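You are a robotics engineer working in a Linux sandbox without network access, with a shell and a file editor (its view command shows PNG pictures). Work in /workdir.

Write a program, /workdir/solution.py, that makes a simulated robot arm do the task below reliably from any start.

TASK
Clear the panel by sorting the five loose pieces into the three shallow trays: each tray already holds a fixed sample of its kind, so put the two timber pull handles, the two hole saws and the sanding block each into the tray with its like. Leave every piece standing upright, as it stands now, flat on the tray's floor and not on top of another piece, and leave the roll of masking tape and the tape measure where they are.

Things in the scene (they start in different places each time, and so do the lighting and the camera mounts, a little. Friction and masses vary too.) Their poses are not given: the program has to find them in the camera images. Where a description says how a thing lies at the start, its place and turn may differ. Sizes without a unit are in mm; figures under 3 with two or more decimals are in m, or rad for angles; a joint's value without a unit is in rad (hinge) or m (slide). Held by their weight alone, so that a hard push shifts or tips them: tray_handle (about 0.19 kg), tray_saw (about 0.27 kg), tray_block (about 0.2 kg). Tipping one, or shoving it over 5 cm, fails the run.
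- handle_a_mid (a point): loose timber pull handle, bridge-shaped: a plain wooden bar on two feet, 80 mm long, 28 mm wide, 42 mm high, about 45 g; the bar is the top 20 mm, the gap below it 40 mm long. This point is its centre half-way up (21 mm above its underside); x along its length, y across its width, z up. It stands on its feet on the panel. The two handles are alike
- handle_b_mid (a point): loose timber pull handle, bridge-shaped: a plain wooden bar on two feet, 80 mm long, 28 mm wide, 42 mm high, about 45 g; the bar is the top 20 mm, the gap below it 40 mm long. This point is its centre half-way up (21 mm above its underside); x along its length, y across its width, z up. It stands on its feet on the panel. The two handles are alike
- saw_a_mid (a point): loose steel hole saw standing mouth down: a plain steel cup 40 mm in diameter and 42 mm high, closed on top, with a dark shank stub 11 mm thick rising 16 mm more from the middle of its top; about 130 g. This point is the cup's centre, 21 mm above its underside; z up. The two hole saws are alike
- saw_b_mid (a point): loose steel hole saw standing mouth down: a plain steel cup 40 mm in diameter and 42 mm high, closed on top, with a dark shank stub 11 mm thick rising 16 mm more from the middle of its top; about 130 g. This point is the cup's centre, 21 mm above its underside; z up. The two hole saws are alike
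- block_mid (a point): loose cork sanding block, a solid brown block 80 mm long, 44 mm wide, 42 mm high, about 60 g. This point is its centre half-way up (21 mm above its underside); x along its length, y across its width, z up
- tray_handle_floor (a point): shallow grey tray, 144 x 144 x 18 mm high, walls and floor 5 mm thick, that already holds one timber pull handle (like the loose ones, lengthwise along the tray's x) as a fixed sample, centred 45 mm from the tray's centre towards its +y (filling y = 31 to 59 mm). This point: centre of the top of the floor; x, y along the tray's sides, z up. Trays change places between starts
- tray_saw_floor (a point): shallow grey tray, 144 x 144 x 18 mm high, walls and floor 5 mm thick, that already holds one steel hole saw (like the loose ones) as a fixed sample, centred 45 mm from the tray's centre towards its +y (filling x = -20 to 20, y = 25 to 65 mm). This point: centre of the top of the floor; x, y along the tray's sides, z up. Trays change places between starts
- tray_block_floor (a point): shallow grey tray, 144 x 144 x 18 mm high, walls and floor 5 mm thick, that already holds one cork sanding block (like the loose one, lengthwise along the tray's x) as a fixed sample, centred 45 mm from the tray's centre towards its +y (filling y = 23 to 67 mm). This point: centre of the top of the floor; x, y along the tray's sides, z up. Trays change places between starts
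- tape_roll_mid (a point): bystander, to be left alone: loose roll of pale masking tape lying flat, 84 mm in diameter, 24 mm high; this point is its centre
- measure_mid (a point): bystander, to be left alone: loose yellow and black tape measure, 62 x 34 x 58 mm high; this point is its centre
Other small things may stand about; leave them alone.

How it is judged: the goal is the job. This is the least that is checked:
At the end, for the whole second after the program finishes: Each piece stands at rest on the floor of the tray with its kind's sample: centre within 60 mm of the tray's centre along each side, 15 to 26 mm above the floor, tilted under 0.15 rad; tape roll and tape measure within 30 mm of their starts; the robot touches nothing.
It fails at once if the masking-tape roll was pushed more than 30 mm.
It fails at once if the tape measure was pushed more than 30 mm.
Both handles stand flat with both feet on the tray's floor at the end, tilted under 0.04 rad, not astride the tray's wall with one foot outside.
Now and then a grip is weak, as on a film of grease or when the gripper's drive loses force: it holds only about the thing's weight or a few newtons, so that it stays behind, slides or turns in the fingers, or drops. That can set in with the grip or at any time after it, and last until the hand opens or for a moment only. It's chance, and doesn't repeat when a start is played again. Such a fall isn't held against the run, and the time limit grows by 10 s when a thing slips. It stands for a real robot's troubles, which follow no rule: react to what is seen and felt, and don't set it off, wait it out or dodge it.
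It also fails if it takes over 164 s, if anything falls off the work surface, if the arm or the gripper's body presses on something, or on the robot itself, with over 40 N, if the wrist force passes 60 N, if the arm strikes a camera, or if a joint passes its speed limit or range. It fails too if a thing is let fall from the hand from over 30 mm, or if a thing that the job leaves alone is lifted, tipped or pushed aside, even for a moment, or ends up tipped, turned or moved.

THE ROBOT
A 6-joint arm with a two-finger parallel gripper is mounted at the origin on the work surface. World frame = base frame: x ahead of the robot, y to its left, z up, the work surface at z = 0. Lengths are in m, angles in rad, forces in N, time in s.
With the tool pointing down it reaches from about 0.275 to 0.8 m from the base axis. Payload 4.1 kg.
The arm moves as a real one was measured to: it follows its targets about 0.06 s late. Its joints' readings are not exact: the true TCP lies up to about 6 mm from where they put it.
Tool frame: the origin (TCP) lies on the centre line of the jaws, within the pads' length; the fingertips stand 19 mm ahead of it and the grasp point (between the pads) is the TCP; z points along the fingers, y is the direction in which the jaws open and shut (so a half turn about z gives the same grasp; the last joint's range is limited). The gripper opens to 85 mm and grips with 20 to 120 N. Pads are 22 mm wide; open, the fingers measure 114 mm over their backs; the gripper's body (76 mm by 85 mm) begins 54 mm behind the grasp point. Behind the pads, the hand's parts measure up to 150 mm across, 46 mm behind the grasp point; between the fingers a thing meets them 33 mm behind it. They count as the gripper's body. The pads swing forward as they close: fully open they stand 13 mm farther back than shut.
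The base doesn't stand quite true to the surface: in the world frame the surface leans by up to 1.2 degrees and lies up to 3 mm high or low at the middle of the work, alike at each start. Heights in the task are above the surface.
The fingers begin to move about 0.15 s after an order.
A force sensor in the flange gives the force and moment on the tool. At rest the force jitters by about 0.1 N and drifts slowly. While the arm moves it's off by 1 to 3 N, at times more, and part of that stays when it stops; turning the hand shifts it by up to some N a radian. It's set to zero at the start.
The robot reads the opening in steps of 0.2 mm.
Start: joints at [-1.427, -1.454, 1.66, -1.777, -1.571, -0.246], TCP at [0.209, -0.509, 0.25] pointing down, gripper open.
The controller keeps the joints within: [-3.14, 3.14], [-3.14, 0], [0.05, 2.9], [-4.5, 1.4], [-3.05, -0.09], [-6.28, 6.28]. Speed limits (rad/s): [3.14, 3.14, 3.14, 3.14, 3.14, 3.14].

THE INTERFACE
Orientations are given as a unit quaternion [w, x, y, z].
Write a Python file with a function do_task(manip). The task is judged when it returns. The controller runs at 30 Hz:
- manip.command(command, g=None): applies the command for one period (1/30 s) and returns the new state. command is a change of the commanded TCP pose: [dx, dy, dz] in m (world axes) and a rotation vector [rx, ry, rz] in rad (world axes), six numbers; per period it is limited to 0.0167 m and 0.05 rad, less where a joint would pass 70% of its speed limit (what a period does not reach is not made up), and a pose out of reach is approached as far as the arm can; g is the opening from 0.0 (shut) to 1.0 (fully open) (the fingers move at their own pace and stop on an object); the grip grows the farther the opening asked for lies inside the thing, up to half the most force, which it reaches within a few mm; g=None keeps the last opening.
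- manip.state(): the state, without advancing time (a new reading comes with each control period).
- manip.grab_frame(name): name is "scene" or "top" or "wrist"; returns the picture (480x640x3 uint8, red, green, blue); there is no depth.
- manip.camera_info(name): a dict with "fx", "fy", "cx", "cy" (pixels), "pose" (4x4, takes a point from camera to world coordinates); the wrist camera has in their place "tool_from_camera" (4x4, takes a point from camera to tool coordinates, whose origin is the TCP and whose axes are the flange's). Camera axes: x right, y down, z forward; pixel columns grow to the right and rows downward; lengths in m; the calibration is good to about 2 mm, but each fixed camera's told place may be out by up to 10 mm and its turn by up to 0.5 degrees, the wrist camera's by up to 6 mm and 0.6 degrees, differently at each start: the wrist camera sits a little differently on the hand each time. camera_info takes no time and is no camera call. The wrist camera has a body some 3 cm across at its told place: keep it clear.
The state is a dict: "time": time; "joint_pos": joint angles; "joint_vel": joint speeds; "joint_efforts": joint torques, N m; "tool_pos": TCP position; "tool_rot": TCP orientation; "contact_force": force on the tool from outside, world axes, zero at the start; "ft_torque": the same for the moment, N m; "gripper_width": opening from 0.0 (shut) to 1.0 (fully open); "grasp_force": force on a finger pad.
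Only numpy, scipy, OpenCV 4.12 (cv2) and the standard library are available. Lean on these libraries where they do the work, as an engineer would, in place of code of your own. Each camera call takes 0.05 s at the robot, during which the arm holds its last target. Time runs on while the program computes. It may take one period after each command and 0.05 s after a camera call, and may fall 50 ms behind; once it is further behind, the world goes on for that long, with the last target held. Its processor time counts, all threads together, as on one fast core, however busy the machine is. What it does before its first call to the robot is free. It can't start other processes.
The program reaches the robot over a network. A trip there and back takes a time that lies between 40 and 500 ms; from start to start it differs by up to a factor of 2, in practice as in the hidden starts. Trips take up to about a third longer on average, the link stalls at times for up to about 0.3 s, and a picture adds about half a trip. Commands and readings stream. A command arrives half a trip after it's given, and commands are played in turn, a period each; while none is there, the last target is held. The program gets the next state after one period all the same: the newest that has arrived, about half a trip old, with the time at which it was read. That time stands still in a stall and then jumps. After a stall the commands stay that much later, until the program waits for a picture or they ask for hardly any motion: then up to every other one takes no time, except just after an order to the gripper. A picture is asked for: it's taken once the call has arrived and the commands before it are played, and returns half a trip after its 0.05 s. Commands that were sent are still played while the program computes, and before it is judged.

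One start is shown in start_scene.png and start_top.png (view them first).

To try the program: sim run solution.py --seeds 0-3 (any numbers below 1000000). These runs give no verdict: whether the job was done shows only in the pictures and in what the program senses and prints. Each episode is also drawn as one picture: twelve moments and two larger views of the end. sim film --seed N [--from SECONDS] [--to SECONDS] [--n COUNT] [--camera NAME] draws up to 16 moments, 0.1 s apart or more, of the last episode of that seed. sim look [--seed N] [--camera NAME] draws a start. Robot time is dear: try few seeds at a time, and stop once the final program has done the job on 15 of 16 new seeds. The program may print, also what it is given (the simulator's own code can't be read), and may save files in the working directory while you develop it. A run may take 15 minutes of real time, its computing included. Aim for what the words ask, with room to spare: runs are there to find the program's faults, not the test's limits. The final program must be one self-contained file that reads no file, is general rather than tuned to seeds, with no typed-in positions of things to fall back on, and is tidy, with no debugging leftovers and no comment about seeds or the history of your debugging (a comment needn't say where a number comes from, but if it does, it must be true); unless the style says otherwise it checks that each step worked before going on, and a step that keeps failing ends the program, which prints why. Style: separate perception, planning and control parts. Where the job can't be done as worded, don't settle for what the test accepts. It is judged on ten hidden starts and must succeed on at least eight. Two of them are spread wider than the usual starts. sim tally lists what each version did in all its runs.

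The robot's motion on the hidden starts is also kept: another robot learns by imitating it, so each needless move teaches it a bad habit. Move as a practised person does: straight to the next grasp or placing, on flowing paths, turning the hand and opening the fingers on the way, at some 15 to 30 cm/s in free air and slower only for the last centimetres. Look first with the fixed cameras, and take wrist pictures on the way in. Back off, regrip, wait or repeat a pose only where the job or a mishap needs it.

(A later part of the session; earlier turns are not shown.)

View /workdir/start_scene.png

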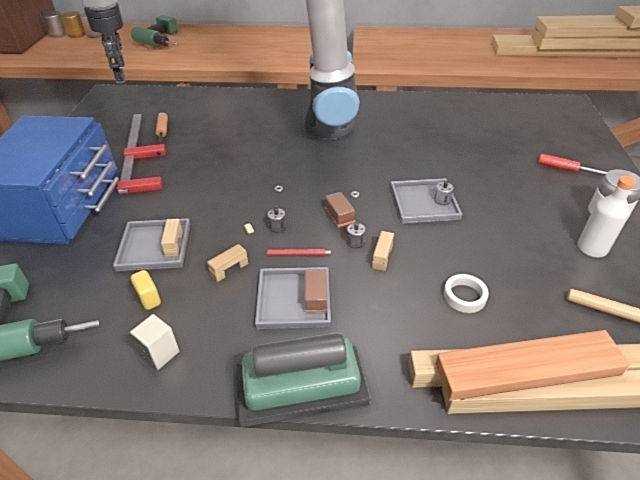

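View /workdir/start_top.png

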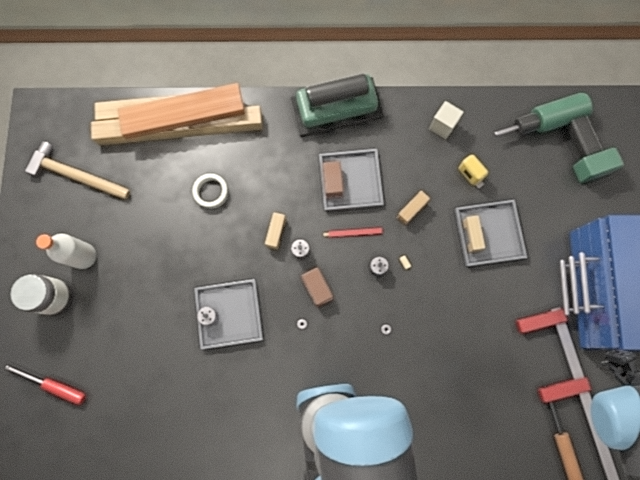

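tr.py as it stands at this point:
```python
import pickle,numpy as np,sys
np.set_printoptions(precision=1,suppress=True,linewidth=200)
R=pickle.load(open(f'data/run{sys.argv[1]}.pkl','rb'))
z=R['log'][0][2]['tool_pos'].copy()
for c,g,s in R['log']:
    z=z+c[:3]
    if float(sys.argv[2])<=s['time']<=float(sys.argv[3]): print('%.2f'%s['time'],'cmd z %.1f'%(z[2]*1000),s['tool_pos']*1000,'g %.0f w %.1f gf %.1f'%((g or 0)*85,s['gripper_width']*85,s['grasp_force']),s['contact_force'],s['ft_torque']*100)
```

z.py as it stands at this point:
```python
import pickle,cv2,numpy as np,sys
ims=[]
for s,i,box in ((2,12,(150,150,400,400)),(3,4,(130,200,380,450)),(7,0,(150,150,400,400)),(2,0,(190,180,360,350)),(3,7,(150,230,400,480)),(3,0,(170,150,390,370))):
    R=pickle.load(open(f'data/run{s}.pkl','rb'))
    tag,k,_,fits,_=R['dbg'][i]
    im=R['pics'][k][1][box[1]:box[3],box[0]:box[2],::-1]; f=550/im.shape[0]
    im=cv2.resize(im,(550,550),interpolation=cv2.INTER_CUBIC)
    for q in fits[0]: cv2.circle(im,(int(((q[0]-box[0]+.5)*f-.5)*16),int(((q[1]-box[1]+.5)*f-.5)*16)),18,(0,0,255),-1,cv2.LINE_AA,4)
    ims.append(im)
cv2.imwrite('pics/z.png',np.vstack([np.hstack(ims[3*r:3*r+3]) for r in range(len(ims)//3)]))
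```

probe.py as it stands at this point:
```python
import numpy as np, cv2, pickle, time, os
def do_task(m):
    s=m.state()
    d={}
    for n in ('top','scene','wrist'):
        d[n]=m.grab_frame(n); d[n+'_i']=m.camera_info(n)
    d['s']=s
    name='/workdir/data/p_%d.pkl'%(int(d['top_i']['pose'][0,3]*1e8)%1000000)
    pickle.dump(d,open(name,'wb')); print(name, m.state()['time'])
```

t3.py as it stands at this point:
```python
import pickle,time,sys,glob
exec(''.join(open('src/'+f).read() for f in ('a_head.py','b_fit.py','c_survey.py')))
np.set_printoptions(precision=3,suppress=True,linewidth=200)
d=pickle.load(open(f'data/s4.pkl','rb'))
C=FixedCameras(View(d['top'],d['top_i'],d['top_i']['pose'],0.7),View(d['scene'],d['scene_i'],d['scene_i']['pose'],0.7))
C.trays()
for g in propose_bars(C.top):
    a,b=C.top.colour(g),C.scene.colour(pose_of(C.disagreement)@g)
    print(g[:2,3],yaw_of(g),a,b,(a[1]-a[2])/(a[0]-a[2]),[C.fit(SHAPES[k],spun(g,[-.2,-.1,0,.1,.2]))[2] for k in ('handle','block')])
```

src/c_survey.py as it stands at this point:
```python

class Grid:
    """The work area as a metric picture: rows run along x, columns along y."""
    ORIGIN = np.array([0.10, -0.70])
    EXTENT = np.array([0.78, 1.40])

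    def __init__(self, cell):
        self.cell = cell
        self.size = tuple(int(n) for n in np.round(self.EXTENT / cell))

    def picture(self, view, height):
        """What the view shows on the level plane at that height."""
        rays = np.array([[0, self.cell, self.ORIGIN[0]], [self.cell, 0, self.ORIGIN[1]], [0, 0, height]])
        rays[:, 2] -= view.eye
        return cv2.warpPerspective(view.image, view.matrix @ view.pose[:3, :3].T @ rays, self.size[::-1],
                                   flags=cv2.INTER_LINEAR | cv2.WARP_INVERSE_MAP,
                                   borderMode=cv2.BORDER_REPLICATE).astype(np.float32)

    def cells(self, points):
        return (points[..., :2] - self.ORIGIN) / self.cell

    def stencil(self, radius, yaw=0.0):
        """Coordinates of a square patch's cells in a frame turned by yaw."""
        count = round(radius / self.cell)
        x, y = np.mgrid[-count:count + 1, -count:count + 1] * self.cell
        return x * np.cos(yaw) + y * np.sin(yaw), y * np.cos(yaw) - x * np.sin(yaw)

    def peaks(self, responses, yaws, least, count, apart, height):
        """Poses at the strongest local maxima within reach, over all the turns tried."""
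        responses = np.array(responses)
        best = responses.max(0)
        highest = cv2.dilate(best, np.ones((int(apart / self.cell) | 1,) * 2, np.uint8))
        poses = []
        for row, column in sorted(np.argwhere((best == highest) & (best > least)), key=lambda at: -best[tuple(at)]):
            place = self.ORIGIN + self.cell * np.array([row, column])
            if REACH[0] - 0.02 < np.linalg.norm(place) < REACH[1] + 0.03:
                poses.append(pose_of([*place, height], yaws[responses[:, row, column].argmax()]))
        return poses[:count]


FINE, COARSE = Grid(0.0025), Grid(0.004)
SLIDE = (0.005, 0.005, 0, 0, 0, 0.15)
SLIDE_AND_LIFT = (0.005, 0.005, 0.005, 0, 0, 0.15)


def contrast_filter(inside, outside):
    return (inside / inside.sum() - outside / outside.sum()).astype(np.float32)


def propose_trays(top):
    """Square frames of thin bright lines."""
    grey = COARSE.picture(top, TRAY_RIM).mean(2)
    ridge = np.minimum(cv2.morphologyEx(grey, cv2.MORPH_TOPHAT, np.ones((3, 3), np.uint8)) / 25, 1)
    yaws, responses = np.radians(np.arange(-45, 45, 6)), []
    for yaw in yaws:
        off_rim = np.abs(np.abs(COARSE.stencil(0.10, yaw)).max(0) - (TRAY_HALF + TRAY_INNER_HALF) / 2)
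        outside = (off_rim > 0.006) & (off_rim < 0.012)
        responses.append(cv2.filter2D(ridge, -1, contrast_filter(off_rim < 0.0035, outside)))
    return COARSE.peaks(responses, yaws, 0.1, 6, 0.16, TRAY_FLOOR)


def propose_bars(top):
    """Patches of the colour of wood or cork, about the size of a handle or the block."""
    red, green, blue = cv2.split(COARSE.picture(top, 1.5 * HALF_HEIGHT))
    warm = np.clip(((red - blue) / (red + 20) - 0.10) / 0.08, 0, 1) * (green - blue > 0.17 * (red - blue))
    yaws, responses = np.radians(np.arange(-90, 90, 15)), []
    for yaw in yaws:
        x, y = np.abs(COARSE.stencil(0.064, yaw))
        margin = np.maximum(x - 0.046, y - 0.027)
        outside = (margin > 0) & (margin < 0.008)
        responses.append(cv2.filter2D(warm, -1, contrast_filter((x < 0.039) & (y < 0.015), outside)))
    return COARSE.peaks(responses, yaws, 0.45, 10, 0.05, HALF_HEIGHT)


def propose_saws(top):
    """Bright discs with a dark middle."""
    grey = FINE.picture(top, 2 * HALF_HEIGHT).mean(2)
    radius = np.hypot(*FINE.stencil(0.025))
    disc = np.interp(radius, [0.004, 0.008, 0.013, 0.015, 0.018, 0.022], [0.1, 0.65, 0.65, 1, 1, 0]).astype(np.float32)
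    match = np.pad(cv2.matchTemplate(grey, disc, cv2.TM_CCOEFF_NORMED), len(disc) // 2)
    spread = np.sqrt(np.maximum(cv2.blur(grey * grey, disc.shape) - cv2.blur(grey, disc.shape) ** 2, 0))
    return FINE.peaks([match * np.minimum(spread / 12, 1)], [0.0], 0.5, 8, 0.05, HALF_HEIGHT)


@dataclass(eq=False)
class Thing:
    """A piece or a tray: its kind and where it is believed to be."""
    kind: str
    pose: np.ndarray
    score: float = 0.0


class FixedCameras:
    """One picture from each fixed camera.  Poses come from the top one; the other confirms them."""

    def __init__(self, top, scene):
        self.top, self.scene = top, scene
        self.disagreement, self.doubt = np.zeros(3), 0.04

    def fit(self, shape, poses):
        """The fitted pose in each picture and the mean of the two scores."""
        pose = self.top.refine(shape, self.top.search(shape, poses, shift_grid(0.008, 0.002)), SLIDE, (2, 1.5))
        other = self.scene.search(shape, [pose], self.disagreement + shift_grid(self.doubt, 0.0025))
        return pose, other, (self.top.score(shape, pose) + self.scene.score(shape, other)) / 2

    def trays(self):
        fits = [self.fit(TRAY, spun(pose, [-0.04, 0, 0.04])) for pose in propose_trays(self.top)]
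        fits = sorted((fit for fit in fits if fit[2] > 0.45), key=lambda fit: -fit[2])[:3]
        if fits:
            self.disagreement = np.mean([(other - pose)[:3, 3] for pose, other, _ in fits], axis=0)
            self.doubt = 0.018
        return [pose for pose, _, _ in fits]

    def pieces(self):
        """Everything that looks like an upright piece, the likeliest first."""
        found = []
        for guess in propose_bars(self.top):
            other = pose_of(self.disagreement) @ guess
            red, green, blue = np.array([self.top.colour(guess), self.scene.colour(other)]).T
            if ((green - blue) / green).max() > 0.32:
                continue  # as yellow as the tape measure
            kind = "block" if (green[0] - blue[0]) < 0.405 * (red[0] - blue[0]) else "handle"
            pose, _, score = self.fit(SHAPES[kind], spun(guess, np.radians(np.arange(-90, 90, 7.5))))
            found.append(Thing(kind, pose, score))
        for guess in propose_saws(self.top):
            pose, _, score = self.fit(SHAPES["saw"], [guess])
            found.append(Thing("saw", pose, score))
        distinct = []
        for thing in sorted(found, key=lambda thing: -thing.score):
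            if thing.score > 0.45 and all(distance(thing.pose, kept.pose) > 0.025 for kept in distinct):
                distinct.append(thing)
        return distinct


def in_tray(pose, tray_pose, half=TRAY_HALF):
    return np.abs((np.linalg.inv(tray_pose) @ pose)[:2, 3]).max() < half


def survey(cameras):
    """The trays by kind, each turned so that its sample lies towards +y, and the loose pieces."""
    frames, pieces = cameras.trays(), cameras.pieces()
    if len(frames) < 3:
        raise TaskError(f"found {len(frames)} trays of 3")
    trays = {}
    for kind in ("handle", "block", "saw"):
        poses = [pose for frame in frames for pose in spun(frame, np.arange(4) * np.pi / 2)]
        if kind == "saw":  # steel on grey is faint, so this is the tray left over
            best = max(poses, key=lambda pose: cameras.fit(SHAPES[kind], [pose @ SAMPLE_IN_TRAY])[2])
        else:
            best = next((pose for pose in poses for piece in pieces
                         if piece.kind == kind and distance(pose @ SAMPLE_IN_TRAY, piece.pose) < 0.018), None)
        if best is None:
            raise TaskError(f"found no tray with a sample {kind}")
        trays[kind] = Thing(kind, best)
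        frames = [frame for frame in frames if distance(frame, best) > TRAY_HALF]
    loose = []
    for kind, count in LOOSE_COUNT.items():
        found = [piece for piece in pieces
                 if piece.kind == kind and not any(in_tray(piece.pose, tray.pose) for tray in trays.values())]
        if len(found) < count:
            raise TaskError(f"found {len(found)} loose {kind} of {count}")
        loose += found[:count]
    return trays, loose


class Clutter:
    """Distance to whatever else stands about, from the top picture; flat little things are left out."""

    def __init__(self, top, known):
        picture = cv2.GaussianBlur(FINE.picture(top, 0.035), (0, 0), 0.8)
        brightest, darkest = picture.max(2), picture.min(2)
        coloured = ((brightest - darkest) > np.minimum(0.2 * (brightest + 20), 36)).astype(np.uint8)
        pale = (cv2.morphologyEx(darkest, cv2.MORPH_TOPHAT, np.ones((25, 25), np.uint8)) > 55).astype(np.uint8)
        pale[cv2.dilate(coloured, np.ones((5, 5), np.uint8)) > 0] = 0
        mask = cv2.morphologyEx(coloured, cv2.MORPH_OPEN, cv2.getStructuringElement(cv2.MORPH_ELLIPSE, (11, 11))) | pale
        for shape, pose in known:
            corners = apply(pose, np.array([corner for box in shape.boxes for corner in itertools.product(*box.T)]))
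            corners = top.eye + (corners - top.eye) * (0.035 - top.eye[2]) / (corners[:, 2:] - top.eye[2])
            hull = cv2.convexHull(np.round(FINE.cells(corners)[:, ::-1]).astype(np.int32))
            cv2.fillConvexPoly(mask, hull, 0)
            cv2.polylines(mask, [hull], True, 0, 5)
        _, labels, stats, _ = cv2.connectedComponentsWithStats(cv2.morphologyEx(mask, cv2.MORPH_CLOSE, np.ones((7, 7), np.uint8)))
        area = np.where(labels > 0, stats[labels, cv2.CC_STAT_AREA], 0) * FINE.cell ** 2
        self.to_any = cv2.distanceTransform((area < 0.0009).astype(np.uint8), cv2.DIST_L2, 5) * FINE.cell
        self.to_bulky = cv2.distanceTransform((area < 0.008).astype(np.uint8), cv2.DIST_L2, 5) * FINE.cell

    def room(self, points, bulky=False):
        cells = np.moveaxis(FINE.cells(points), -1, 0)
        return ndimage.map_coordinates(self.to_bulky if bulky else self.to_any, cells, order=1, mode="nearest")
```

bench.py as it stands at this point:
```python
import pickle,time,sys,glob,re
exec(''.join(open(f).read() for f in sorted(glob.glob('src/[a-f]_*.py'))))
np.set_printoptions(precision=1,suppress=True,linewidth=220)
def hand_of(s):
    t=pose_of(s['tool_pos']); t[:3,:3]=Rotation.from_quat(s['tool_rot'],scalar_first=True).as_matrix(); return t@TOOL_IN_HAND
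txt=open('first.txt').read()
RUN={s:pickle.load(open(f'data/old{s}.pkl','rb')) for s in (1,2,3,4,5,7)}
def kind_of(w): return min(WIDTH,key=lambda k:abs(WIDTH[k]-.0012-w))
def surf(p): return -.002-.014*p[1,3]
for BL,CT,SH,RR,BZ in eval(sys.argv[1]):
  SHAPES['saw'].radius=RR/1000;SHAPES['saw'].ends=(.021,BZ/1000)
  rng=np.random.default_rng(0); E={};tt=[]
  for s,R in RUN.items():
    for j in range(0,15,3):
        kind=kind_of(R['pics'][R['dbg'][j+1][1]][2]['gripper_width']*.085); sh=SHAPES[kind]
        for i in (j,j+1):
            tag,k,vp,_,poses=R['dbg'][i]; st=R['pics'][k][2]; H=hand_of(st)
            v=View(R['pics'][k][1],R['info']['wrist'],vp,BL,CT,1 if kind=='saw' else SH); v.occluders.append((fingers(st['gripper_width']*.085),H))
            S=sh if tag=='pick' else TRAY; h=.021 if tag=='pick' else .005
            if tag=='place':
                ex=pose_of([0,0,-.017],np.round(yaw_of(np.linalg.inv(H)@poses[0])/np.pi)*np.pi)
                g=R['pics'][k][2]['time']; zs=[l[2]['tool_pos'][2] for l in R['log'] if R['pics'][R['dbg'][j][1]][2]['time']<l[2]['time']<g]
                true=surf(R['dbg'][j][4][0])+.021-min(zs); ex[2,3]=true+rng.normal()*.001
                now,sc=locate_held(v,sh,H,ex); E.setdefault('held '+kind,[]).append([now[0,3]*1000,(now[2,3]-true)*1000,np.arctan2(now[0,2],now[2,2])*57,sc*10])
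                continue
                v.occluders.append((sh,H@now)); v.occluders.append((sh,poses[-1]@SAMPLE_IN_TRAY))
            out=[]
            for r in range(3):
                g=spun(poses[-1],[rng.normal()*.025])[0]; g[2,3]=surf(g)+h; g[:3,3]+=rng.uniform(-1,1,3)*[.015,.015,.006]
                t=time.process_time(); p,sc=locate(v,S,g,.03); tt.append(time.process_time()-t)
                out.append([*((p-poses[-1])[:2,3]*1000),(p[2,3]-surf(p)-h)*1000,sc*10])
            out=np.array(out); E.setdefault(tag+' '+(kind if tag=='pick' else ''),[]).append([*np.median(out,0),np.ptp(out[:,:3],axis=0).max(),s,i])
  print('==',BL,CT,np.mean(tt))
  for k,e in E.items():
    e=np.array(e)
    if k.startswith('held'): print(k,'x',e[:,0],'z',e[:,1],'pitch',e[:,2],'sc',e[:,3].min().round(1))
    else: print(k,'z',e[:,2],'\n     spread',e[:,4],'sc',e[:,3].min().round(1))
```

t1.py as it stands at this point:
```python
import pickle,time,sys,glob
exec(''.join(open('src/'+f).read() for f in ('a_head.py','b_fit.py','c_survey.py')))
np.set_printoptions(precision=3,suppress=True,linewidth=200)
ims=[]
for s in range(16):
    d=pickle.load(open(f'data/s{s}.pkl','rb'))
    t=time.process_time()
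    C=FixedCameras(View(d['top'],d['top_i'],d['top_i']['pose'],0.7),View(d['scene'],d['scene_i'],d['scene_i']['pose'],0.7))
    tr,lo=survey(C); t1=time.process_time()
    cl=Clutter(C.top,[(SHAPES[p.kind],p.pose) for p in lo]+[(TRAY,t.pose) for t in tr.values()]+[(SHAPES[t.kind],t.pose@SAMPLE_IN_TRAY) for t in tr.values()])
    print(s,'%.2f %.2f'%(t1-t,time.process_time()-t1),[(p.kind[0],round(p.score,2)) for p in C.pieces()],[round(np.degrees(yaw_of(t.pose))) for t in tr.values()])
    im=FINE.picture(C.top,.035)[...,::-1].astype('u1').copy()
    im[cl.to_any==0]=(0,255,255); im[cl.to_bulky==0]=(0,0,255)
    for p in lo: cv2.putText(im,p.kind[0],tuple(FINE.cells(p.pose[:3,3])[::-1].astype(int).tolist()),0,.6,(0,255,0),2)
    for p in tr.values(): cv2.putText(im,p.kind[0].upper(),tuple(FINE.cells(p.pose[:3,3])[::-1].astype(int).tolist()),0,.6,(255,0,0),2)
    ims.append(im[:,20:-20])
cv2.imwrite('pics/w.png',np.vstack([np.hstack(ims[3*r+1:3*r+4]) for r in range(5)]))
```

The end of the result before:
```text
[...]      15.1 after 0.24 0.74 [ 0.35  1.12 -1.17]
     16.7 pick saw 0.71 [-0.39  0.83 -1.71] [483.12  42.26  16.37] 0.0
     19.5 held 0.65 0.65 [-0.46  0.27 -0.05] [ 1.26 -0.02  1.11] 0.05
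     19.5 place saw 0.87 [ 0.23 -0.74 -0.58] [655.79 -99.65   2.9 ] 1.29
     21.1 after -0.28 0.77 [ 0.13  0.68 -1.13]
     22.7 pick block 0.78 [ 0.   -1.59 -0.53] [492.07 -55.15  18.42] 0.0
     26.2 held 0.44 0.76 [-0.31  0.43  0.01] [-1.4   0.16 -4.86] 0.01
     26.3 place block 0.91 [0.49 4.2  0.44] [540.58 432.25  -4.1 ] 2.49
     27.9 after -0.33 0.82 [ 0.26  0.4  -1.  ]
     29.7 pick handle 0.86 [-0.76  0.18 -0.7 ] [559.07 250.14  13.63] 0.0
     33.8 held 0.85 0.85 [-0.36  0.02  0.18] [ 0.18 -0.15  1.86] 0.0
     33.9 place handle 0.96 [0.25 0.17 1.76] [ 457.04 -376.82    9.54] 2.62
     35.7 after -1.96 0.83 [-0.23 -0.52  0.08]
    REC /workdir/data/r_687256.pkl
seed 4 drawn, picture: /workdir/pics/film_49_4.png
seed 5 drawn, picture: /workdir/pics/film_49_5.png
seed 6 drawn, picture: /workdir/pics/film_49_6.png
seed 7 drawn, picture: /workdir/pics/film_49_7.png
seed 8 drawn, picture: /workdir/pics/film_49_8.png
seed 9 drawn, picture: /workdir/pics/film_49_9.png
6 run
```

```bash
cd /workdir; python3 tr.py 4 7.6 8.7 | awk 'NR%2'; echo; python3 tr.py 5 30.6 31.8| awk 'NR%2'; cat > z.py <<'E'
import pickle,cv2,numpy as np,sys
ims=[]
for s,i in eval(sys.argv[1]):
    R=pickle.load(open(f'data/run{s}.pkl','rb'))
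    tag,k,_,fits,_=R['dbg'][i]
    im=cv2.resize(R['pics'][k][1][...,::-1],None,fx=2,fy=2,interpolation=cv2.INTER_CUBIC)
    for f,c in zip(fits,[(0,0,255),(0,255,0),(255,0,0)]):
        for q in f: cv2.circle(im,(int((q[0]*2+.5)*16),int((q[1]*2+.5)*16)),28,c,-1,cv2.LINE_AA,4)
    ims.append(im[340:,260:800])
cv2.imwrite('pics/z.png',np.vstack([np.hstack(ims[3*r:3*r+3]) for r in range(len(ims)//3)]))
E
python3 z.py "((6,5),(6,9),(9,13),(6,1),(9,1),(4,9))"
```

View /workdir/pics/z.png

```text
7.62 cmd z 39.0 [456.8 396.4  39.7] g 18 w 27.7 gf 10.8 [-0.4  1.5 -0.5] [ 3.7  1.3 -3.4]
7.68 cmd z 38.0 [456.9 396.5  39.2] g 18 w 27.7 gf 10.8 [-0.1  1.5 -0.4] [ 3.1  0.9 -2.6]
7.75 cmd z 37.0 [457.  396.5  38.3] g 18 w 27.7 gf 10.8 [-0.1  1.7 -0.5] [ 3.6  1.  -0.8]
7.82 cmd z 36.0 [457.  396.5  37.3] g 18 w 27.7 gf 10.8 [ 0.3  1.5 -0.4] [ 4.5 -0.3 -1.2]
7.88 cmd z 35.0 [457.  396.5  36.3] g 18 w 27.7 gf 10.8 [ 0.8  1.7 -0.2] [ 5.  -0.3 -0.8]
7.95 cmd z 34.0 [457.  396.6  35.3] g 18 w 27.7 gf 10.8 [-0.2  2.5 -0.1] [ 7.8  1.8 -0.3]
8.02 cmd z 33.0 [457.  396.6  34.4] g 18 w 27.7 gf 10.8 [-0.6  1.9  1.4] [ 6.3 10.3 -0.8]
8.07 cmd z 32.0 [457.  396.6  33.5] g 18 w 27.7 gf 10.8 [-0.5  1.7  0.9] [ 7.4 11.5  0.3]
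8.15 cmd z 31.0 [457.  396.6  32.4] g 18 w 27.7 gf 10.8 [-0.5  1.5  1.3] [ 7.9  9.8 -0.6]
8.22 cmd z 30.0 [457.  396.6  31.4] g 18 w 27.7 gf 10.8 [-0.5  2.1  1.2] [ 8.8  9.8 -2.6]
8.28 cmd z 29.0 [457.  396.6  30.5] g 18 w 27.7 gf 10.8 [-0.4  2.   1.6] [ 4.8  9.2 -1. ]
8.35 cmd z 28.0 [457.  396.6  29.4] g 18 w 27.7 gf 10.8 [-0.6  2.   1.2] [ 6.7  9.1 -0.7]
8.42 cmd z 27.5 [457.  396.6  28.5] g 40 w 27.7 gf 10.8 [-0.8  1.8  1.1] [ 5.6  8.9 -0.1]
8.48 cmd z 27.5 [457.  396.6  27.7] g 40 w 27.7 gf 10.8 [-0.4  1.8  1. ] [ 7.2 -2.5 -0.8]
8.55 cmd z 27.5 [457.  396.6  27.6] g 40 w 27.7 gf 10.8 [-0.4  1.7  1. ] [ 1.7  8.1 -0.7]
8.62 cmd z 27.5 [457.  396.6  27.5] g 40 w 32.4 gf 0.0 [-0.1  1.7  0.3] [ 4.3  2.1 -1.8]

30.62 cmd z 47.0 [ 393.  -286.8   48.3] g 18 w 27.7 gf 8.3 [ 0.9 -5.1  0.2] [-33.2  -2.8  18.4]
30.68 cmd z 46.0 [ 393.  -286.8   47.5] g 18 w 27.7 gf 8.3 [ 0.7 -4.8  0.1] [-31.8  -2.2  18.8]
30.75 cmd z 45.0 [ 393.  -286.9   46.5] g 18 w 27.7 gf 8.3 [ 0.9 -5.  -0.2] [-30.   -2.1  19.2]
30.82 cmd z 44.0 [ 393.  -286.9   45.6] g 18 w 27.7 gf 8.5 [ 0.5 -5.   1.3] [-30.3   2.2  18.6]
30.88 cmd z 43.1 [ 393.  -286.9   44.6] g 18 w 27.7 gf 8.5 [ 0.5 -5.1  1.2] [-31.6   4.2  19. ]
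30.95 cmd z 42.2 [ 393.  -286.9   43.7] g 18 w 27.7 gf 8.3 [ 0.4 -5.1  0.7] [-27.9   1.4  19.1]
31.02 cmd z 41.2 [ 393.  -286.9   42.8] g 18 w 27.7 gf 8.3 [ 0.9 -5.2  1. ] [-31.7   4.3  18. ]
31.08 cmd z 40.3 [ 393.  -286.9   41.8] g 18 w 27.7 gf 8.3 [ 0.6 -4.8  0.9] [-31.3   5.4  19.6]
31.15 cmd z 39.3 [ 393.  -286.9   40.9] g 18 w 27.7 gf 8.3 [ 0.4 -5.   1.5] [-32.2   3.8  18.5]
31.22 cmd z 38.4 [ 393.  -286.9   39.9] g 18 w 27.7 gf 8.3 [ 0.3 -5.3  1. ] [-31.7   7.7  19.3]
31.28 cmd z 37.4 [ 393.  -286.9   39. ] g 18 w 27.7 gf 8.3 [ 0.6 -5.3  1.2] [-32.5   6.   19.4]
31.35 cmd z 36.5 [ 393.  -286.9   38. ] g 18 w 27.7 gf 8.3 [ 0.5 -5.3  1.4] [-31.3   3.   17.2]
31.42 cmd z 37.6 [ 393.3 -287.1   37.5] g 18 w 27.1 gf 59.9 [-2.8  1.3 23.5] [130.9 118.4  16. ]
31.48 cmd z 37.6 [ 393.5 -287.4   37.6] g 40 w 27.1 gf 59.0 [-1.5 -1.  17.7] [78.8 79.2 17.8]
31.55 cmd z 37.6 [ 393.1 -287.    37.8] g 40 w 27.1 gf 59.0 [ 0.3 -5.6  0.2] [-31.1  -2.7  18.6]
31.62 cmd z 37.6 [ 393.1 -287.    37.8] g 40 w 27.1 gf 59.1 [ 0.7 -5.2  2.4] [-31.3  -6.5  20.6]
31.68 cmd z 37.6 [ 393.  -286.9   37.7] g 40 w 34.2 gf 0.0 [ 0.5 -5.3  0.1] [-31.9  -2.2  18.9]
```

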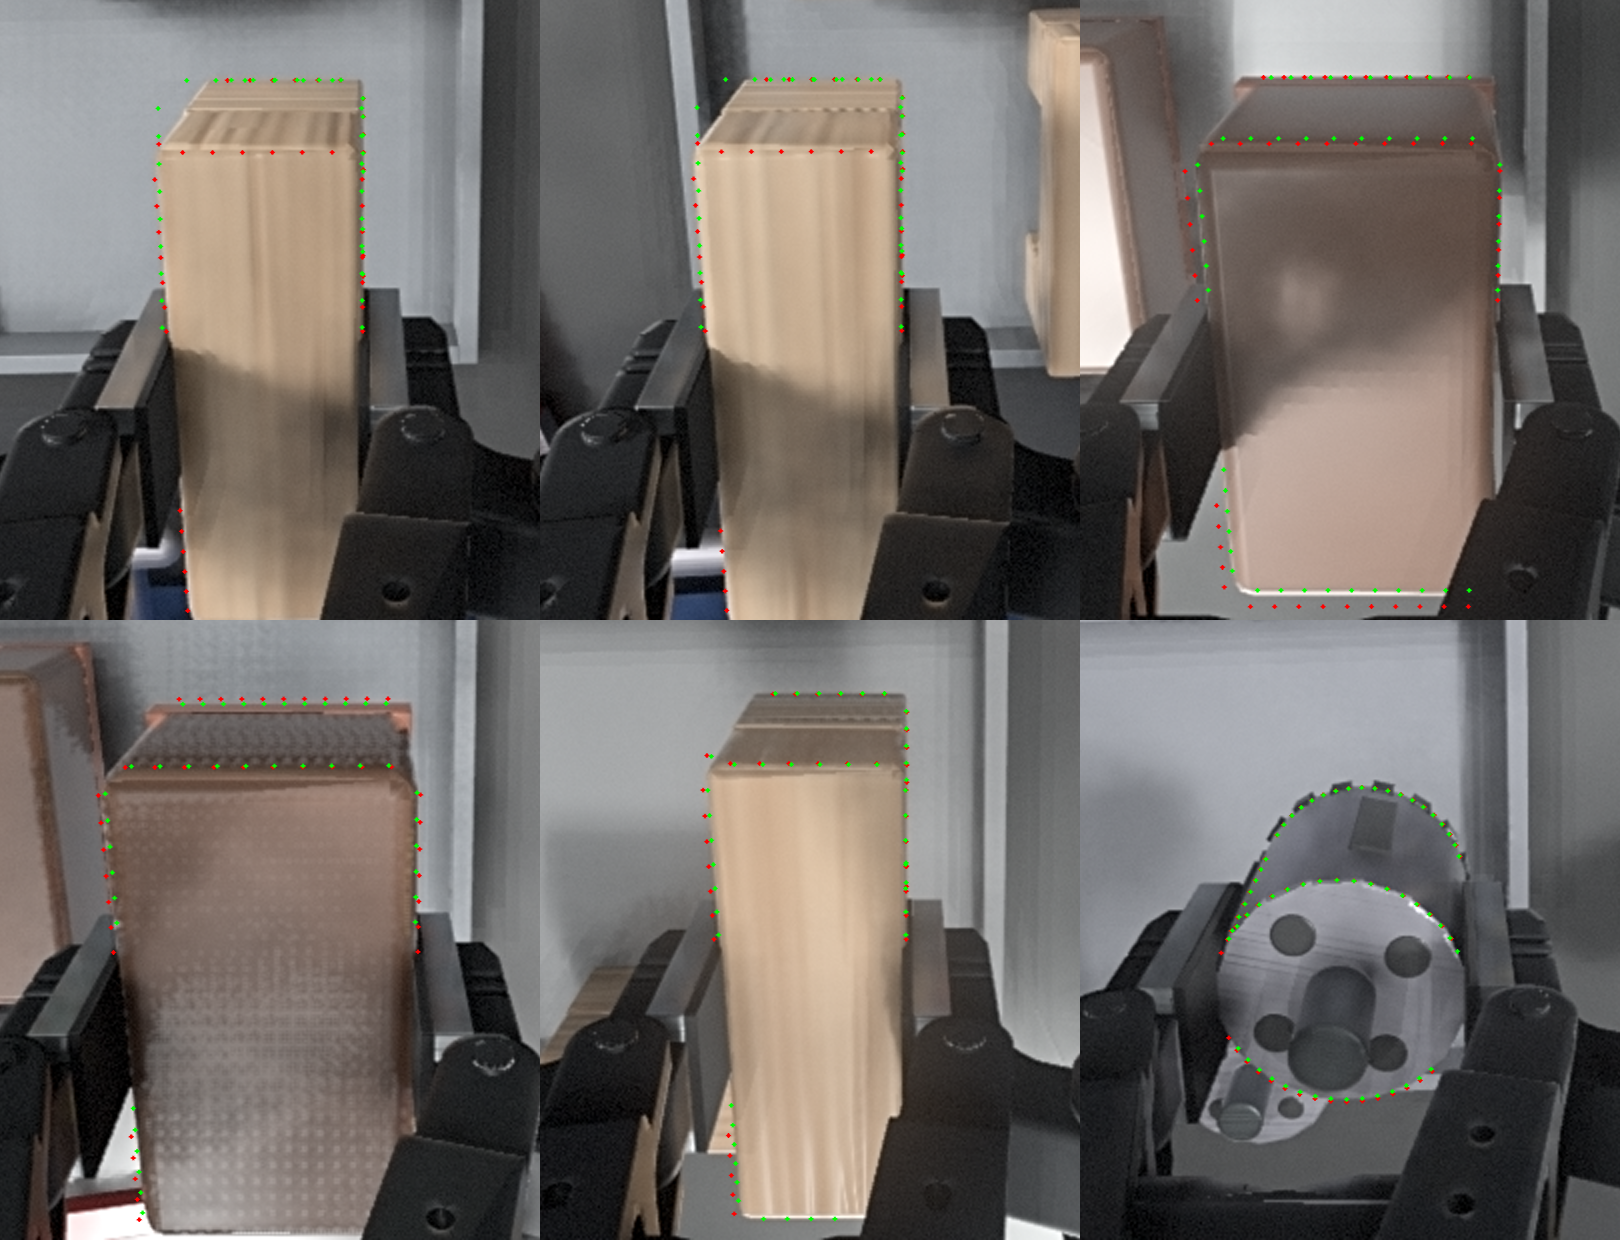

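```bash
cd /workdir; cat > gf.py <<'E'
import pickle,numpy as np,sys,itertools
for f in sys.argv[1:]:
    R=pickle.load(open(f,'rb')); L=[l for l in R['log']]
    out=[]
    for k,g in itertools.groupby(L,key=lambda l:0 if l[2]['grasp_force']<.05 else 1 if l[2]['grasp_force']<40 else 2):
        g=list(g)
        if k==1 and len(g)>2: out.append('%.1f-%.1f gf %.1f z %.0f'%(g[0][2]['time'],g[-1][2]['time'],np.median([l[2]['grasp_force'] for l in g]),g[0][2]['tool_pos'][2]*1000))
    print(f,out)
E
python3 gf.py data/old*.pkl data/run[4-9].pkl; python3 tr.py 9 23.3 24.3 | awk 'NR%2'; python3 - <<'E'
import pickle,glob
exec(''.join(open('src/'+f).read() for f in ('a_head.py','b_fit.py','c_survey.py')))
np.set_printoptions(precision=3,suppress=True,linewidth=200)
R=pickle.load(open('data/run4.pkl','rb'))
C=FixedCameras(*[View(R['pics'][i][1],R['info'][n],R['info'][n]['pose'],.7) for i,n in enumerate(('top','scene'))])
tr,lo=survey(C); print([(p.kind,p.pose[:2,3],round(p.score,2)) for p in lo],[g[:2,3] for g in propose_bars(C.top)])
E
```

```text
data/old1.pkl []
data/old2.pkl []
data/old3.pkl []
data/old4.pkl ['18.4-20.7 gf 10.6 z 123']
data/old5.pkl ['10.6-13.7 gf 15.9 z 44']
data/old7.pkl []
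data/run4.pkl ['5.1-8.6 gf 10.8 z 132', '30.3-31.4 gf 20.7 z 90']
data/run5.pkl ['27.6-31.4 gf 8.3 z 74']
data/run6.pkl []
data/run7.pkl []
data/run8.pkl ['11.4-13.1 gf 27.3 z 110']
data/run9.pkl ['7.1-7.2 gf 7.8 z 127', '26.0-26.0 gf 11.7 z 106']
23.30 cmd z 41.6 [492.  -55.2  55.9] g 64 w 63.9 gf 0.0 [-0.1 -0.4 -1.2] [ 1.  -0.4 -1.8]
23.37 cmd z 37.1 [491.9 -55.1  46. ] g 64 w 63.9 gf 0.0 [ 0.4 -0.2 -1.2] [0.2 1.5 1. ]
23.43 cmd z 35.6 [491.8 -55.1  39.3] g 34 w 63.9 gf 0.0 [-0.3  0.5 -1.1] [ 0.2  2.3 -1.1]
23.50 cmd z 35.4 [491.9 -55.1  36.2] g 34 w 63.9 gf 0.0 [ 0.1 -0.1 -0.4] [-0.8 -1.5 -1.9]
23.57 cmd z 35.4 [491.9 -55.1  35.3] g 34 w 63.9 gf 0.0 [ 0.  -0.2 -0.3] [2.2 1.7 1.5]
23.63 cmd z 35.4 [492.  -55.2  35.3] g 34 w 56.9 gf 0.0 [-0.  -0.3 -0.3] [-0.4 -0.4  0.7]
23.70 cmd z 35.4 [492.  -55.2  35.4] g 34 w 47.2 gf 0.0 [ 0.  -0.2 -0.2] [-0.7 -0.9  0.1]
23.77 cmd z 35.5 [492.3 -55.3  35.7] g 34 w 42.7 gf 61.7 [ 0.3 -0.4  1.6] [-2.9 -4.2 -0.1]
23.83 cmd z 37.2 [492.3 -55.3  35.8] g 34 w 42.7 gf 62.0 [0.7 0.1 3.3] [  0.2 -14.1   0.2]
23.90 cmd z 43.0 [492.  -55.2  36.1] g 34 w 42.7 gf 61.5 [-0.1  0.  -1.6] [ 0.9  3.  -1.9]
23.97 cmd z 54.0 [491.8 -55.1  39.1] g 34 w 42.7 gf 61.5 [-0.1 -0.4 -3.4] [-1.3  1.4  0.9]
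24.03 cmd z 69.3 [491.7 -55.   46.8] g 34 w 42.7 gf 61.5 [-0.4  0.7 -3.3] [-1.1  1.9 -0.3]
24.10 cmd z 86.5 [491.7 -55.1  59.6] g 34 w 42.7 gf 61.5 [-0.5  0.5 -2.7] [-1.4 -0.6 -0.1]
24.17 cmd z 102.4 [491.9 -54.6  76. ] g 34 w 42.7 gf 61.5 [-0.4 -0.7 -1.5] [-9.4 -1.   1.3]
24.23 cmd z 114.4 [492.4 -52.   93. ] g 34 w 42.7 gf 61.5 [-0.4 -1.1 -1.4] [-17.7   0.7   0.9]
24.30 cmd z 121.3 [493.3 -45.  107.7] g 34 w 42.7 gf 61.5 [-0.4 -1.2  0.4] [-22.6   1.1   1.5]
[('handle', array([0.551, 0.256]), 0.79), ('handle', array([ 0.536, -0.16 ]), 0.79), ('saw', array([0.587, 0.169]), 0.8), ('saw', array([0.479, 0.023]), 0.8), ('block', array([ 0.669, -0.274]), 0.46)] [array([ 0.496, -0.356]), array([0.436, 0.456]), array([ 0.672, -0.372]), array([ 0.536, -0.16 ]), array([0.556, 0.256]), array([ 0.664, -0.268])]
```

```bash
cd /workdir; sim run probe.py --seeds 16-63 | grep -E "data/p_" | awk '{print $1}' > names; i=16; for f in $(cat names); do mv $f data/s$i.pkl; i=$((i+1)); done
python3 - <<'E'
p='/workdir/src/c_survey.py';s=open(p).read()
s=s.replace('''0, 1) * (green - blue > 0.17 * (red - blue))
''','''0, 1)
    warm *= (green - blue > 0.17 * (red - blue)) & (green - blue < 0.32 * green)
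''')
s=s.replace('''    def fit(self, shape, poses):''','''    def fit(self, shape, poses, radius=0.008):''').replace("shift_grid(0.008, 0.002)), SLIDE","shift_grid(radius, 0.0022)), SLIDE")
s=s.replace("np.radians(np.arange(-90, 90, 7.5))))","np.radians(np.arange(-90, 90, 7.5))), 0.015)")
open(p,'w').write(s)
p='/workdir/src/d_wrist.py';s=open(p).read()
s=s.replace("view.score(shape, steady) + 0.10:","view.score(shape, steady) + 0.05 + min(0.6 * tilt_of(moved @ np.linalg.inv(gripped)), 0.17):")
open(p,'w').write(s)
p='/workdir/src/f_ctrl.py';s=open(p).read()
s=s.replace('''            if height < hand[2, 3] - CREEP_BEYOND or not self.holds(width):''','''            # A weak grip lets the piece slide back before the touch can be felt.
            beyond = CREEP_BEYOND if self.state["grasp_force"] > 2 * FIRM_GRIP else CREEP_BEYOND / 3
            if height < hand[2, 3] - beyond or not self.holds(width):''')
open(p,'w').write(s)
E
cat > t1.py <<'E'
import pickle,time,sys,glob
exec(''.join(open(f).read() for f in sorted(glob.glob('src/[a-f]_*.py'))))
np.set_printoptions(precision=2,suppress=True,linewidth=200)
ims=[];XY=[];TT=[]
for s in range(64):
    d=pickle.load(open(f'data/s{s}.pkl','rb'))
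    t=time.process_time()
    C=FixedCameras(View(d['top'],d['top_i'],d['top_i']['pose'],0.7),View(d['scene'],d['scene_i'],d['scene_i']['pose'],0.7))
    try: tr,lo=survey(C)
    except TaskError as e: print(s,'FAIL',e); continue
    t1=time.process_time()
    cl=Clutter(C.top,[(SHAPES[p.kind],p.pose) for p in lo]+[(TRAY,t.pose) for t in tr.values()]+[(SHAPES[t.kind],t.pose@SAMPLE_IN_TRAY) for t in tr.values()])
    W=WristCamera(d['wrist_i'],d['wrist'])
    rest=[(p.kind[0],round(p.score,2)) for p in C.pieces() if not any(in_tray(p.pose,t.pose) for t in tr.values()) and all(distance(p.pose,q.pose)>.01 for q in lo)]
    ss=sorted(C.fit(SHAPES['saw'],[p@SAMPLE_IN_TRAY])[2] for p in spun(tr['saw'].pose,np.arange(4)*np.pi/2))
    P=Planner(tr,list(lo),cl); pos,yaw=np.array([.2,-.5]),-1.2; cs=[];ps=[]
    while P.loose:
        pc,g=P.next_grasp(pos,yaw); yaw+=turn_to(g.hand,yaw); held=between_jaws(np.linalg.inv(g.hand)@pc.pose)
        o,ag=P.grasps(pc); i=[k for k,x in enumerate(o) if np.allclose(x.hand,g.hand) and x.opening==g.opening][0]
        cs.append(g.cost+sum(a[i] for a in ag.values()))
        pl=P.placing(pc,held,g.hand[:2,3],yaw); yaw+=turn_to(pl.hand,yaw); pos=pl.hand[:2,3]
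        ps.append(float(cl.room(apply(pl.hand,body_points(WIDTH[pc.kind]+.012)),True).min()*1000))
        if s in (): pass
        XY.append(pc.pose[:2,3].copy()); P.put_away(pc,tr[pc.kind].pose@pl.slot)
    TT+=[[*t.pose[:2,3],yaw_of(t.pose)] for t in tr.values()]
    print(s,'%.2f'%(t1-t),np.array([p.score for p in lo]),rest,'sawtray',np.array(ss[-2:]),'graspcost %.1f'%max(cs),'bulky %.0f'%min(ps))
print(np.min(XY,0),np.max(XY,0),np.min(TT,0),np.max(TT,0))
E
OMP_NUM_THREADS=1 python3 t1.py
```

```text
0 0.33 [0.83 0.81 0.68 0.62 0.84] [('s', 0.49), ('s', 0.46)] sawtray [0.16 0.56] graspcost 0.0 bulky 57
1 0.32 [0.86 0.77 0.82 0.73 0.83] [('s', 0.47)] sawtray [0.17 0.6 ] graspcost 0.0 bulky 25
2 0.46 [0.85 0.85 0.7  0.65 0.83] [('s', 0.48), ('s', 0.48), ('s', 0.47), ('s', 0.46)] sawtray [0.23 0.55] graspcost 0.0 bulky 56
3 0.34 [0.85 0.82 0.73 0.69 0.84] [('s', 0.48), ('s', 0.46)] sawtray [0.12 0.57] graspcost 0.0 bulky 15
4 0.31 [0.8  0.79 0.8  0.8  0.81] [('s', 0.47), ('s', 0.46)] sawtray [0.14 0.75] graspcost 0.4 bulky 28
5 0.44 [0.84 0.84 0.77 0.74 0.87] [('s', 0.51), ('s', 0.45)] sawtray [0.18 0.7 ] graspcost 0.0 bulky 93
6 0.33 [0.86 0.8  0.78 0.76 0.8 ] [('s', 0.49)] sawtray [0.21 0.75] graspcost 0.0 bulky 41
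7 0.31 [0.85 0.81 0.74 0.65 0.84] [('s', 0.46)] sawtray [0.17 0.69] graspcost 0.0 bulky 65
8 0.46 [0.84 0.76 0.79 0.79 0.85] [('s', 0.46)] sawtray [0.21 0.67] graspcost 0.0 bulky 23
9 0.40 [0.84 0.8  0.72 0.71 0.85] [('s', 0.48), ('s', 0.47)] sawtray [0.15 0.6 ] graspcost 0.0 bulky 16
10 0.37 [0.79 0.75 0.78 0.67 0.78] [('s', 0.48)] sawtray [0.12 0.61] graspcost 0.5 bulky 52
11 0.32 [0.86 0.76 0.85 0.81 0.85] [('s', 0.49), ('s', 0.46)] sawtray [0.23 0.73] graspcost 0.0 bulky 18
12 0.33 [0.85 0.83 0.74 0.71 0.85] [('s', 0.47), ('s', 0.47)] sawtray [0.17 0.72] graspcost 0.0 bulky 48
13 0.31 [0.88 0.83 0.73 0.69 0.81] [('s', 0.46)] sawtray [0.15 0.63] graspcost 0.0 bulky 74
14 0.34 [0.84 0.83 0.72 0.67 0.85] [('h', 0.49)] sawtray [0.12 0.6 ] graspcost 0.0 bulky 93
15 0.39 [0.86 0.85 0.73 0.7  0.82] [] sawtray [0.14 0.55] graspcost 0.0 bulky 16
16 0.46 [0.89 0.8  0.77 0.69 0.83] [('s', 0.47)] sawtray [0.18 0.66] graspcost 0.1 bulky 134
17 0.32 [0.88 0.87 0.77 0.71 0.84] [] sawtray [0.2  0.56] graspcost 0.0 bulky 14
18 0.37 [0.87 0.83 0.82 0.81 0.76] [('s', 0.46)] sawtray [0.14 0.63] graspcost 0.0 bulky 57
19 0.30 [0.85 0.84 0.8  0.74 0.85] [('s', 0.48), ('s', 0.46)] sawtray [0.18 0.69] graspcost 0.0 bulky 87
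20 0.32 [0.77 0.75 0.81 0.65 0.83] [('s', 0.47), ('s', 0.45)] sawtray [0.12 0.69] graspcost 0.0 bulky 15
21 0.30 [0.91 0.88 0.73 0.7  0.81] [('s', 0.49), ('s', 0.46)] sawtray [0.18 0.59] graspcost 0.0 bulky 104
22 0.30 [0.89 0.84 0.77 0.67 0.86] [('s', 0.48)] sawtray [0.19 0.72] graspcost 0.0 bulky 30
23 0.44 [0.85 0.83 0.73 0.67 0.84] [('h', 0.46)] sawtray [0.15 0.68] graspcost 0.0 bulky 23
24 0.44 [0.84 0.82 0.78 0.76 0.84] [] sawtray [0.17 0.66] graspcost 0.0 bulky 115
25 0.32 [0.88 0.86 0.77 0.72 0.82] [('s', 0.45)] sawtray [0.19 0.64] graspcost 0.0 bulky 45
26 0.33 [0.83 0.82 0.81 0.79 0.83] [('s', 0.52), ('s', 0.45)] sawtray [0.17 0.71] graspcost 0.0 bulky 68
27 0.47 [0.89 0.84 0.69 0.64 0.85] [('s', 0.46)] sawtray [0.12 0.71] graspcost 0.2 bulky 65
28 0.48 [0.91 0.9  0.76 0.61 0.82] [] sawtray [0.12 0.55] graspcost 0.0 bulky 113
29 0.41 [0.9  0.89 0.75 0.72 0.83] [('s', 0.48)] sawtray [0.13 0.69] graspcost 0.0 bulky 13
30 0.42 [0.89 0.84 0.76 0.66 0.86] [('s', 0.49), ('s', 0.46)] sawtray [0.2  0.68] graspcost 0.0 bulky 49
31 0.48 [0.8  0.78 0.82 0.74 0.82] [('s', 0.49), ('s', 0.48)] sawtray [0.14 0.76] graspcost 0.0 bulky 21
32 FAIL found 2 trays of 3
33 0.34 [0.87 0.8  0.83 0.78 0.79] [('s', 0.48), ('s', 0.47)] sawtray [0.13 0.75] graspcost 0.0 bulky 39
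34 0.31 [0.94 0.87 0.73 0.63 0.84] [('s', 0.47), ('s', 0.46)] sawtray [0.16 0.59] graspcost 0.0 bulky 19
35 0.44 [0.84 0.79 0.82 0.81 0.77] [('s', 0.52), ('s', 0.45), ('s', 0.45)] sawtray [0.23 0.75] graspcost 0.0 bulky 76
36 0.45 [0.9  0.87 0.73 0.71 0.84] [] sawtray [0.15 0.73] graspcost 0.0 bulky 19
37 0.49 [0.83 0.81 0.75 0.71 0.84] [('s', 0.51)] sawtray [0.15 0.53] graspcost 0.2 bulky 77
38 0.47 [0.85 0.8  0.68 0.67 0.84] [('h', 0.51)] sawtray [0.13 0.51] graspcost 0.0 bulky 61
39 0.33 [0.87 0.81 0.71 0.69 0.85] [('s', 0.47)] sawtray [0.19 0.67] graspcost 0.0 bulky 36
40 0.33 [0.88 0.83 0.73 0.63 0.84] [('s', 0.47), ('s', 0.46), ('h', 0.45)] sawtray [0.19 0.58] graspcost 0.0 bulky 40
41 0.34 [0.85 0.82 0.74 0.69 0.85] [('s', 0.5)] sawtray [0.18 0.67] graspcost 0.0 bulky 62
42 0.44 [0.87 0.84 0.71 0.69 0.85] [('s', 0.48)] sawtray [0.19 0.67] graspcost 0.0 bulky 122
43 0.46 [0.83 0.81 0.78 0.72 0.84] [('s', 0.48)] sawtray [0.18 0.74] graspcost 0.0 bulky 27
44 0.49 [0.9  0.84 0.74 0.73 0.85] [('s', 0.47)] sawtray [0.19 0.72] graspcost 1.9 bulky 23
45 0.43 [0.81 0.74 0.82 0.68 0.8 ] [('s', 0.48), ('s', 0.48), ('s', 0.45)] sawtray [0.19 0.75] graspcost 0.0 bulky 71
46 0.41 [0.84 0.76 0.72 0.67 0.84] [('s', 0.53), ('s', 0.46)] sawtray [0.17 0.75] graspcost 0.0 bulky 32
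47 0.42 [0.93 0.89 0.77 0.67 0.79] [('s', 0.48), ('s', 0.47)] sawtray [0.13 0.49] graspcost 0.0 bulky 64
48 0.42 [0.86 0.82 0.65 0.61 0.83] [('s', 0.46), ('s', 0.46)] sawtray [0.2  0.61] graspcost 0.0 bulky 80
49 0.50 [0.89 0.85 0.74 0.67 0.83] [('s', 0.46), ('s', 0.46)] sawtray [0.18 0.64] graspcost 0.0 bulky 72
50 0.43 [0.83 0.73 0.77 0.73 0.86] [('s', 0.47)] sawtray [0.14 0.68] graspcost 0.1 bulky 62
51 0.46 [0.8  0.79 0.72 0.67 0.8 ] [('s', 0.45), ('s', 0.45)] sawtray [0.18 0.57] graspcost 0.0 bulky 27
52 0.45 [0.88 0.85 0.71 0.67 0.84] [] sawtray [0.14 0.64] graspcost 0.0 bulky 17
53 0.42 [0.88 0.85 0.74 0.69 0.84] [('s', 0.48), ('s', 0.46)] sawtray [0.13 0.56] graspcost 0.0 bulky 64
54 0.44 [0.86 0.73 0.86 0.76 0.79] [('s', 0.46)] sawtray [0.22 0.77] graspcost 0.0 bulky 8
55 0.43 [0.81 0.76 0.8  0.72 0.82] [('s', 0.46)] sawtray [0.18 0.69] graspcost 2.0 bulky 46
56 0.46 [0.84 0.81 0.8  0.7  0.83] [('s', 0.52)] sawtray [0.14 0.74] graspcost 0.0 bulky 106
57 0.34 [0.9  0.81 0.68 0.66 0.82] [('s', 0.46)] sawtray [0.13 0.59] graspcost 0.0 bulky 73
58 0.35 [0.84 0.77 0.79 0.77 0.8 ] [('s', 0.51)] sawtray [0.19 0.82] graspcost 0.0 bulky 65
59 0.36 [0.87 0.85 0.74 0.64 0.81] [('s', 0.49), ('s', 0.46)] sawtray [0.17 0.65] graspcost 0.0 bulky 147
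60 0.36 [0.84 0.8  0.74 0.73 0.84] [('s', 0.49), ('s', 0.47)] sawtray [0.18 0.57] graspcost 0.0 bulky 82
61 0.36 [0.89 0.89 0.73 0.73 0.84] [('s', 0.48)] sawtray [0.22 0.68] graspcost 0.0 bulky 19
62 0.32 [0.8  0.79 0.76 0.76 0.83] [('s', 0.5)] sawtray [0.18 0.74] graspcost 0.0 bulky 24
63 0.53 [0.86 0.82 0.69 0.62 0.82] [('s', 0.47)] sawtray [0.18 0.68] graspcost 0.0 bulky 31
[ 0.34 -0.3 ] [0.72 0.32] [ 0.33 -0.47 -0.15] [0.72 0.46 0.15]
```

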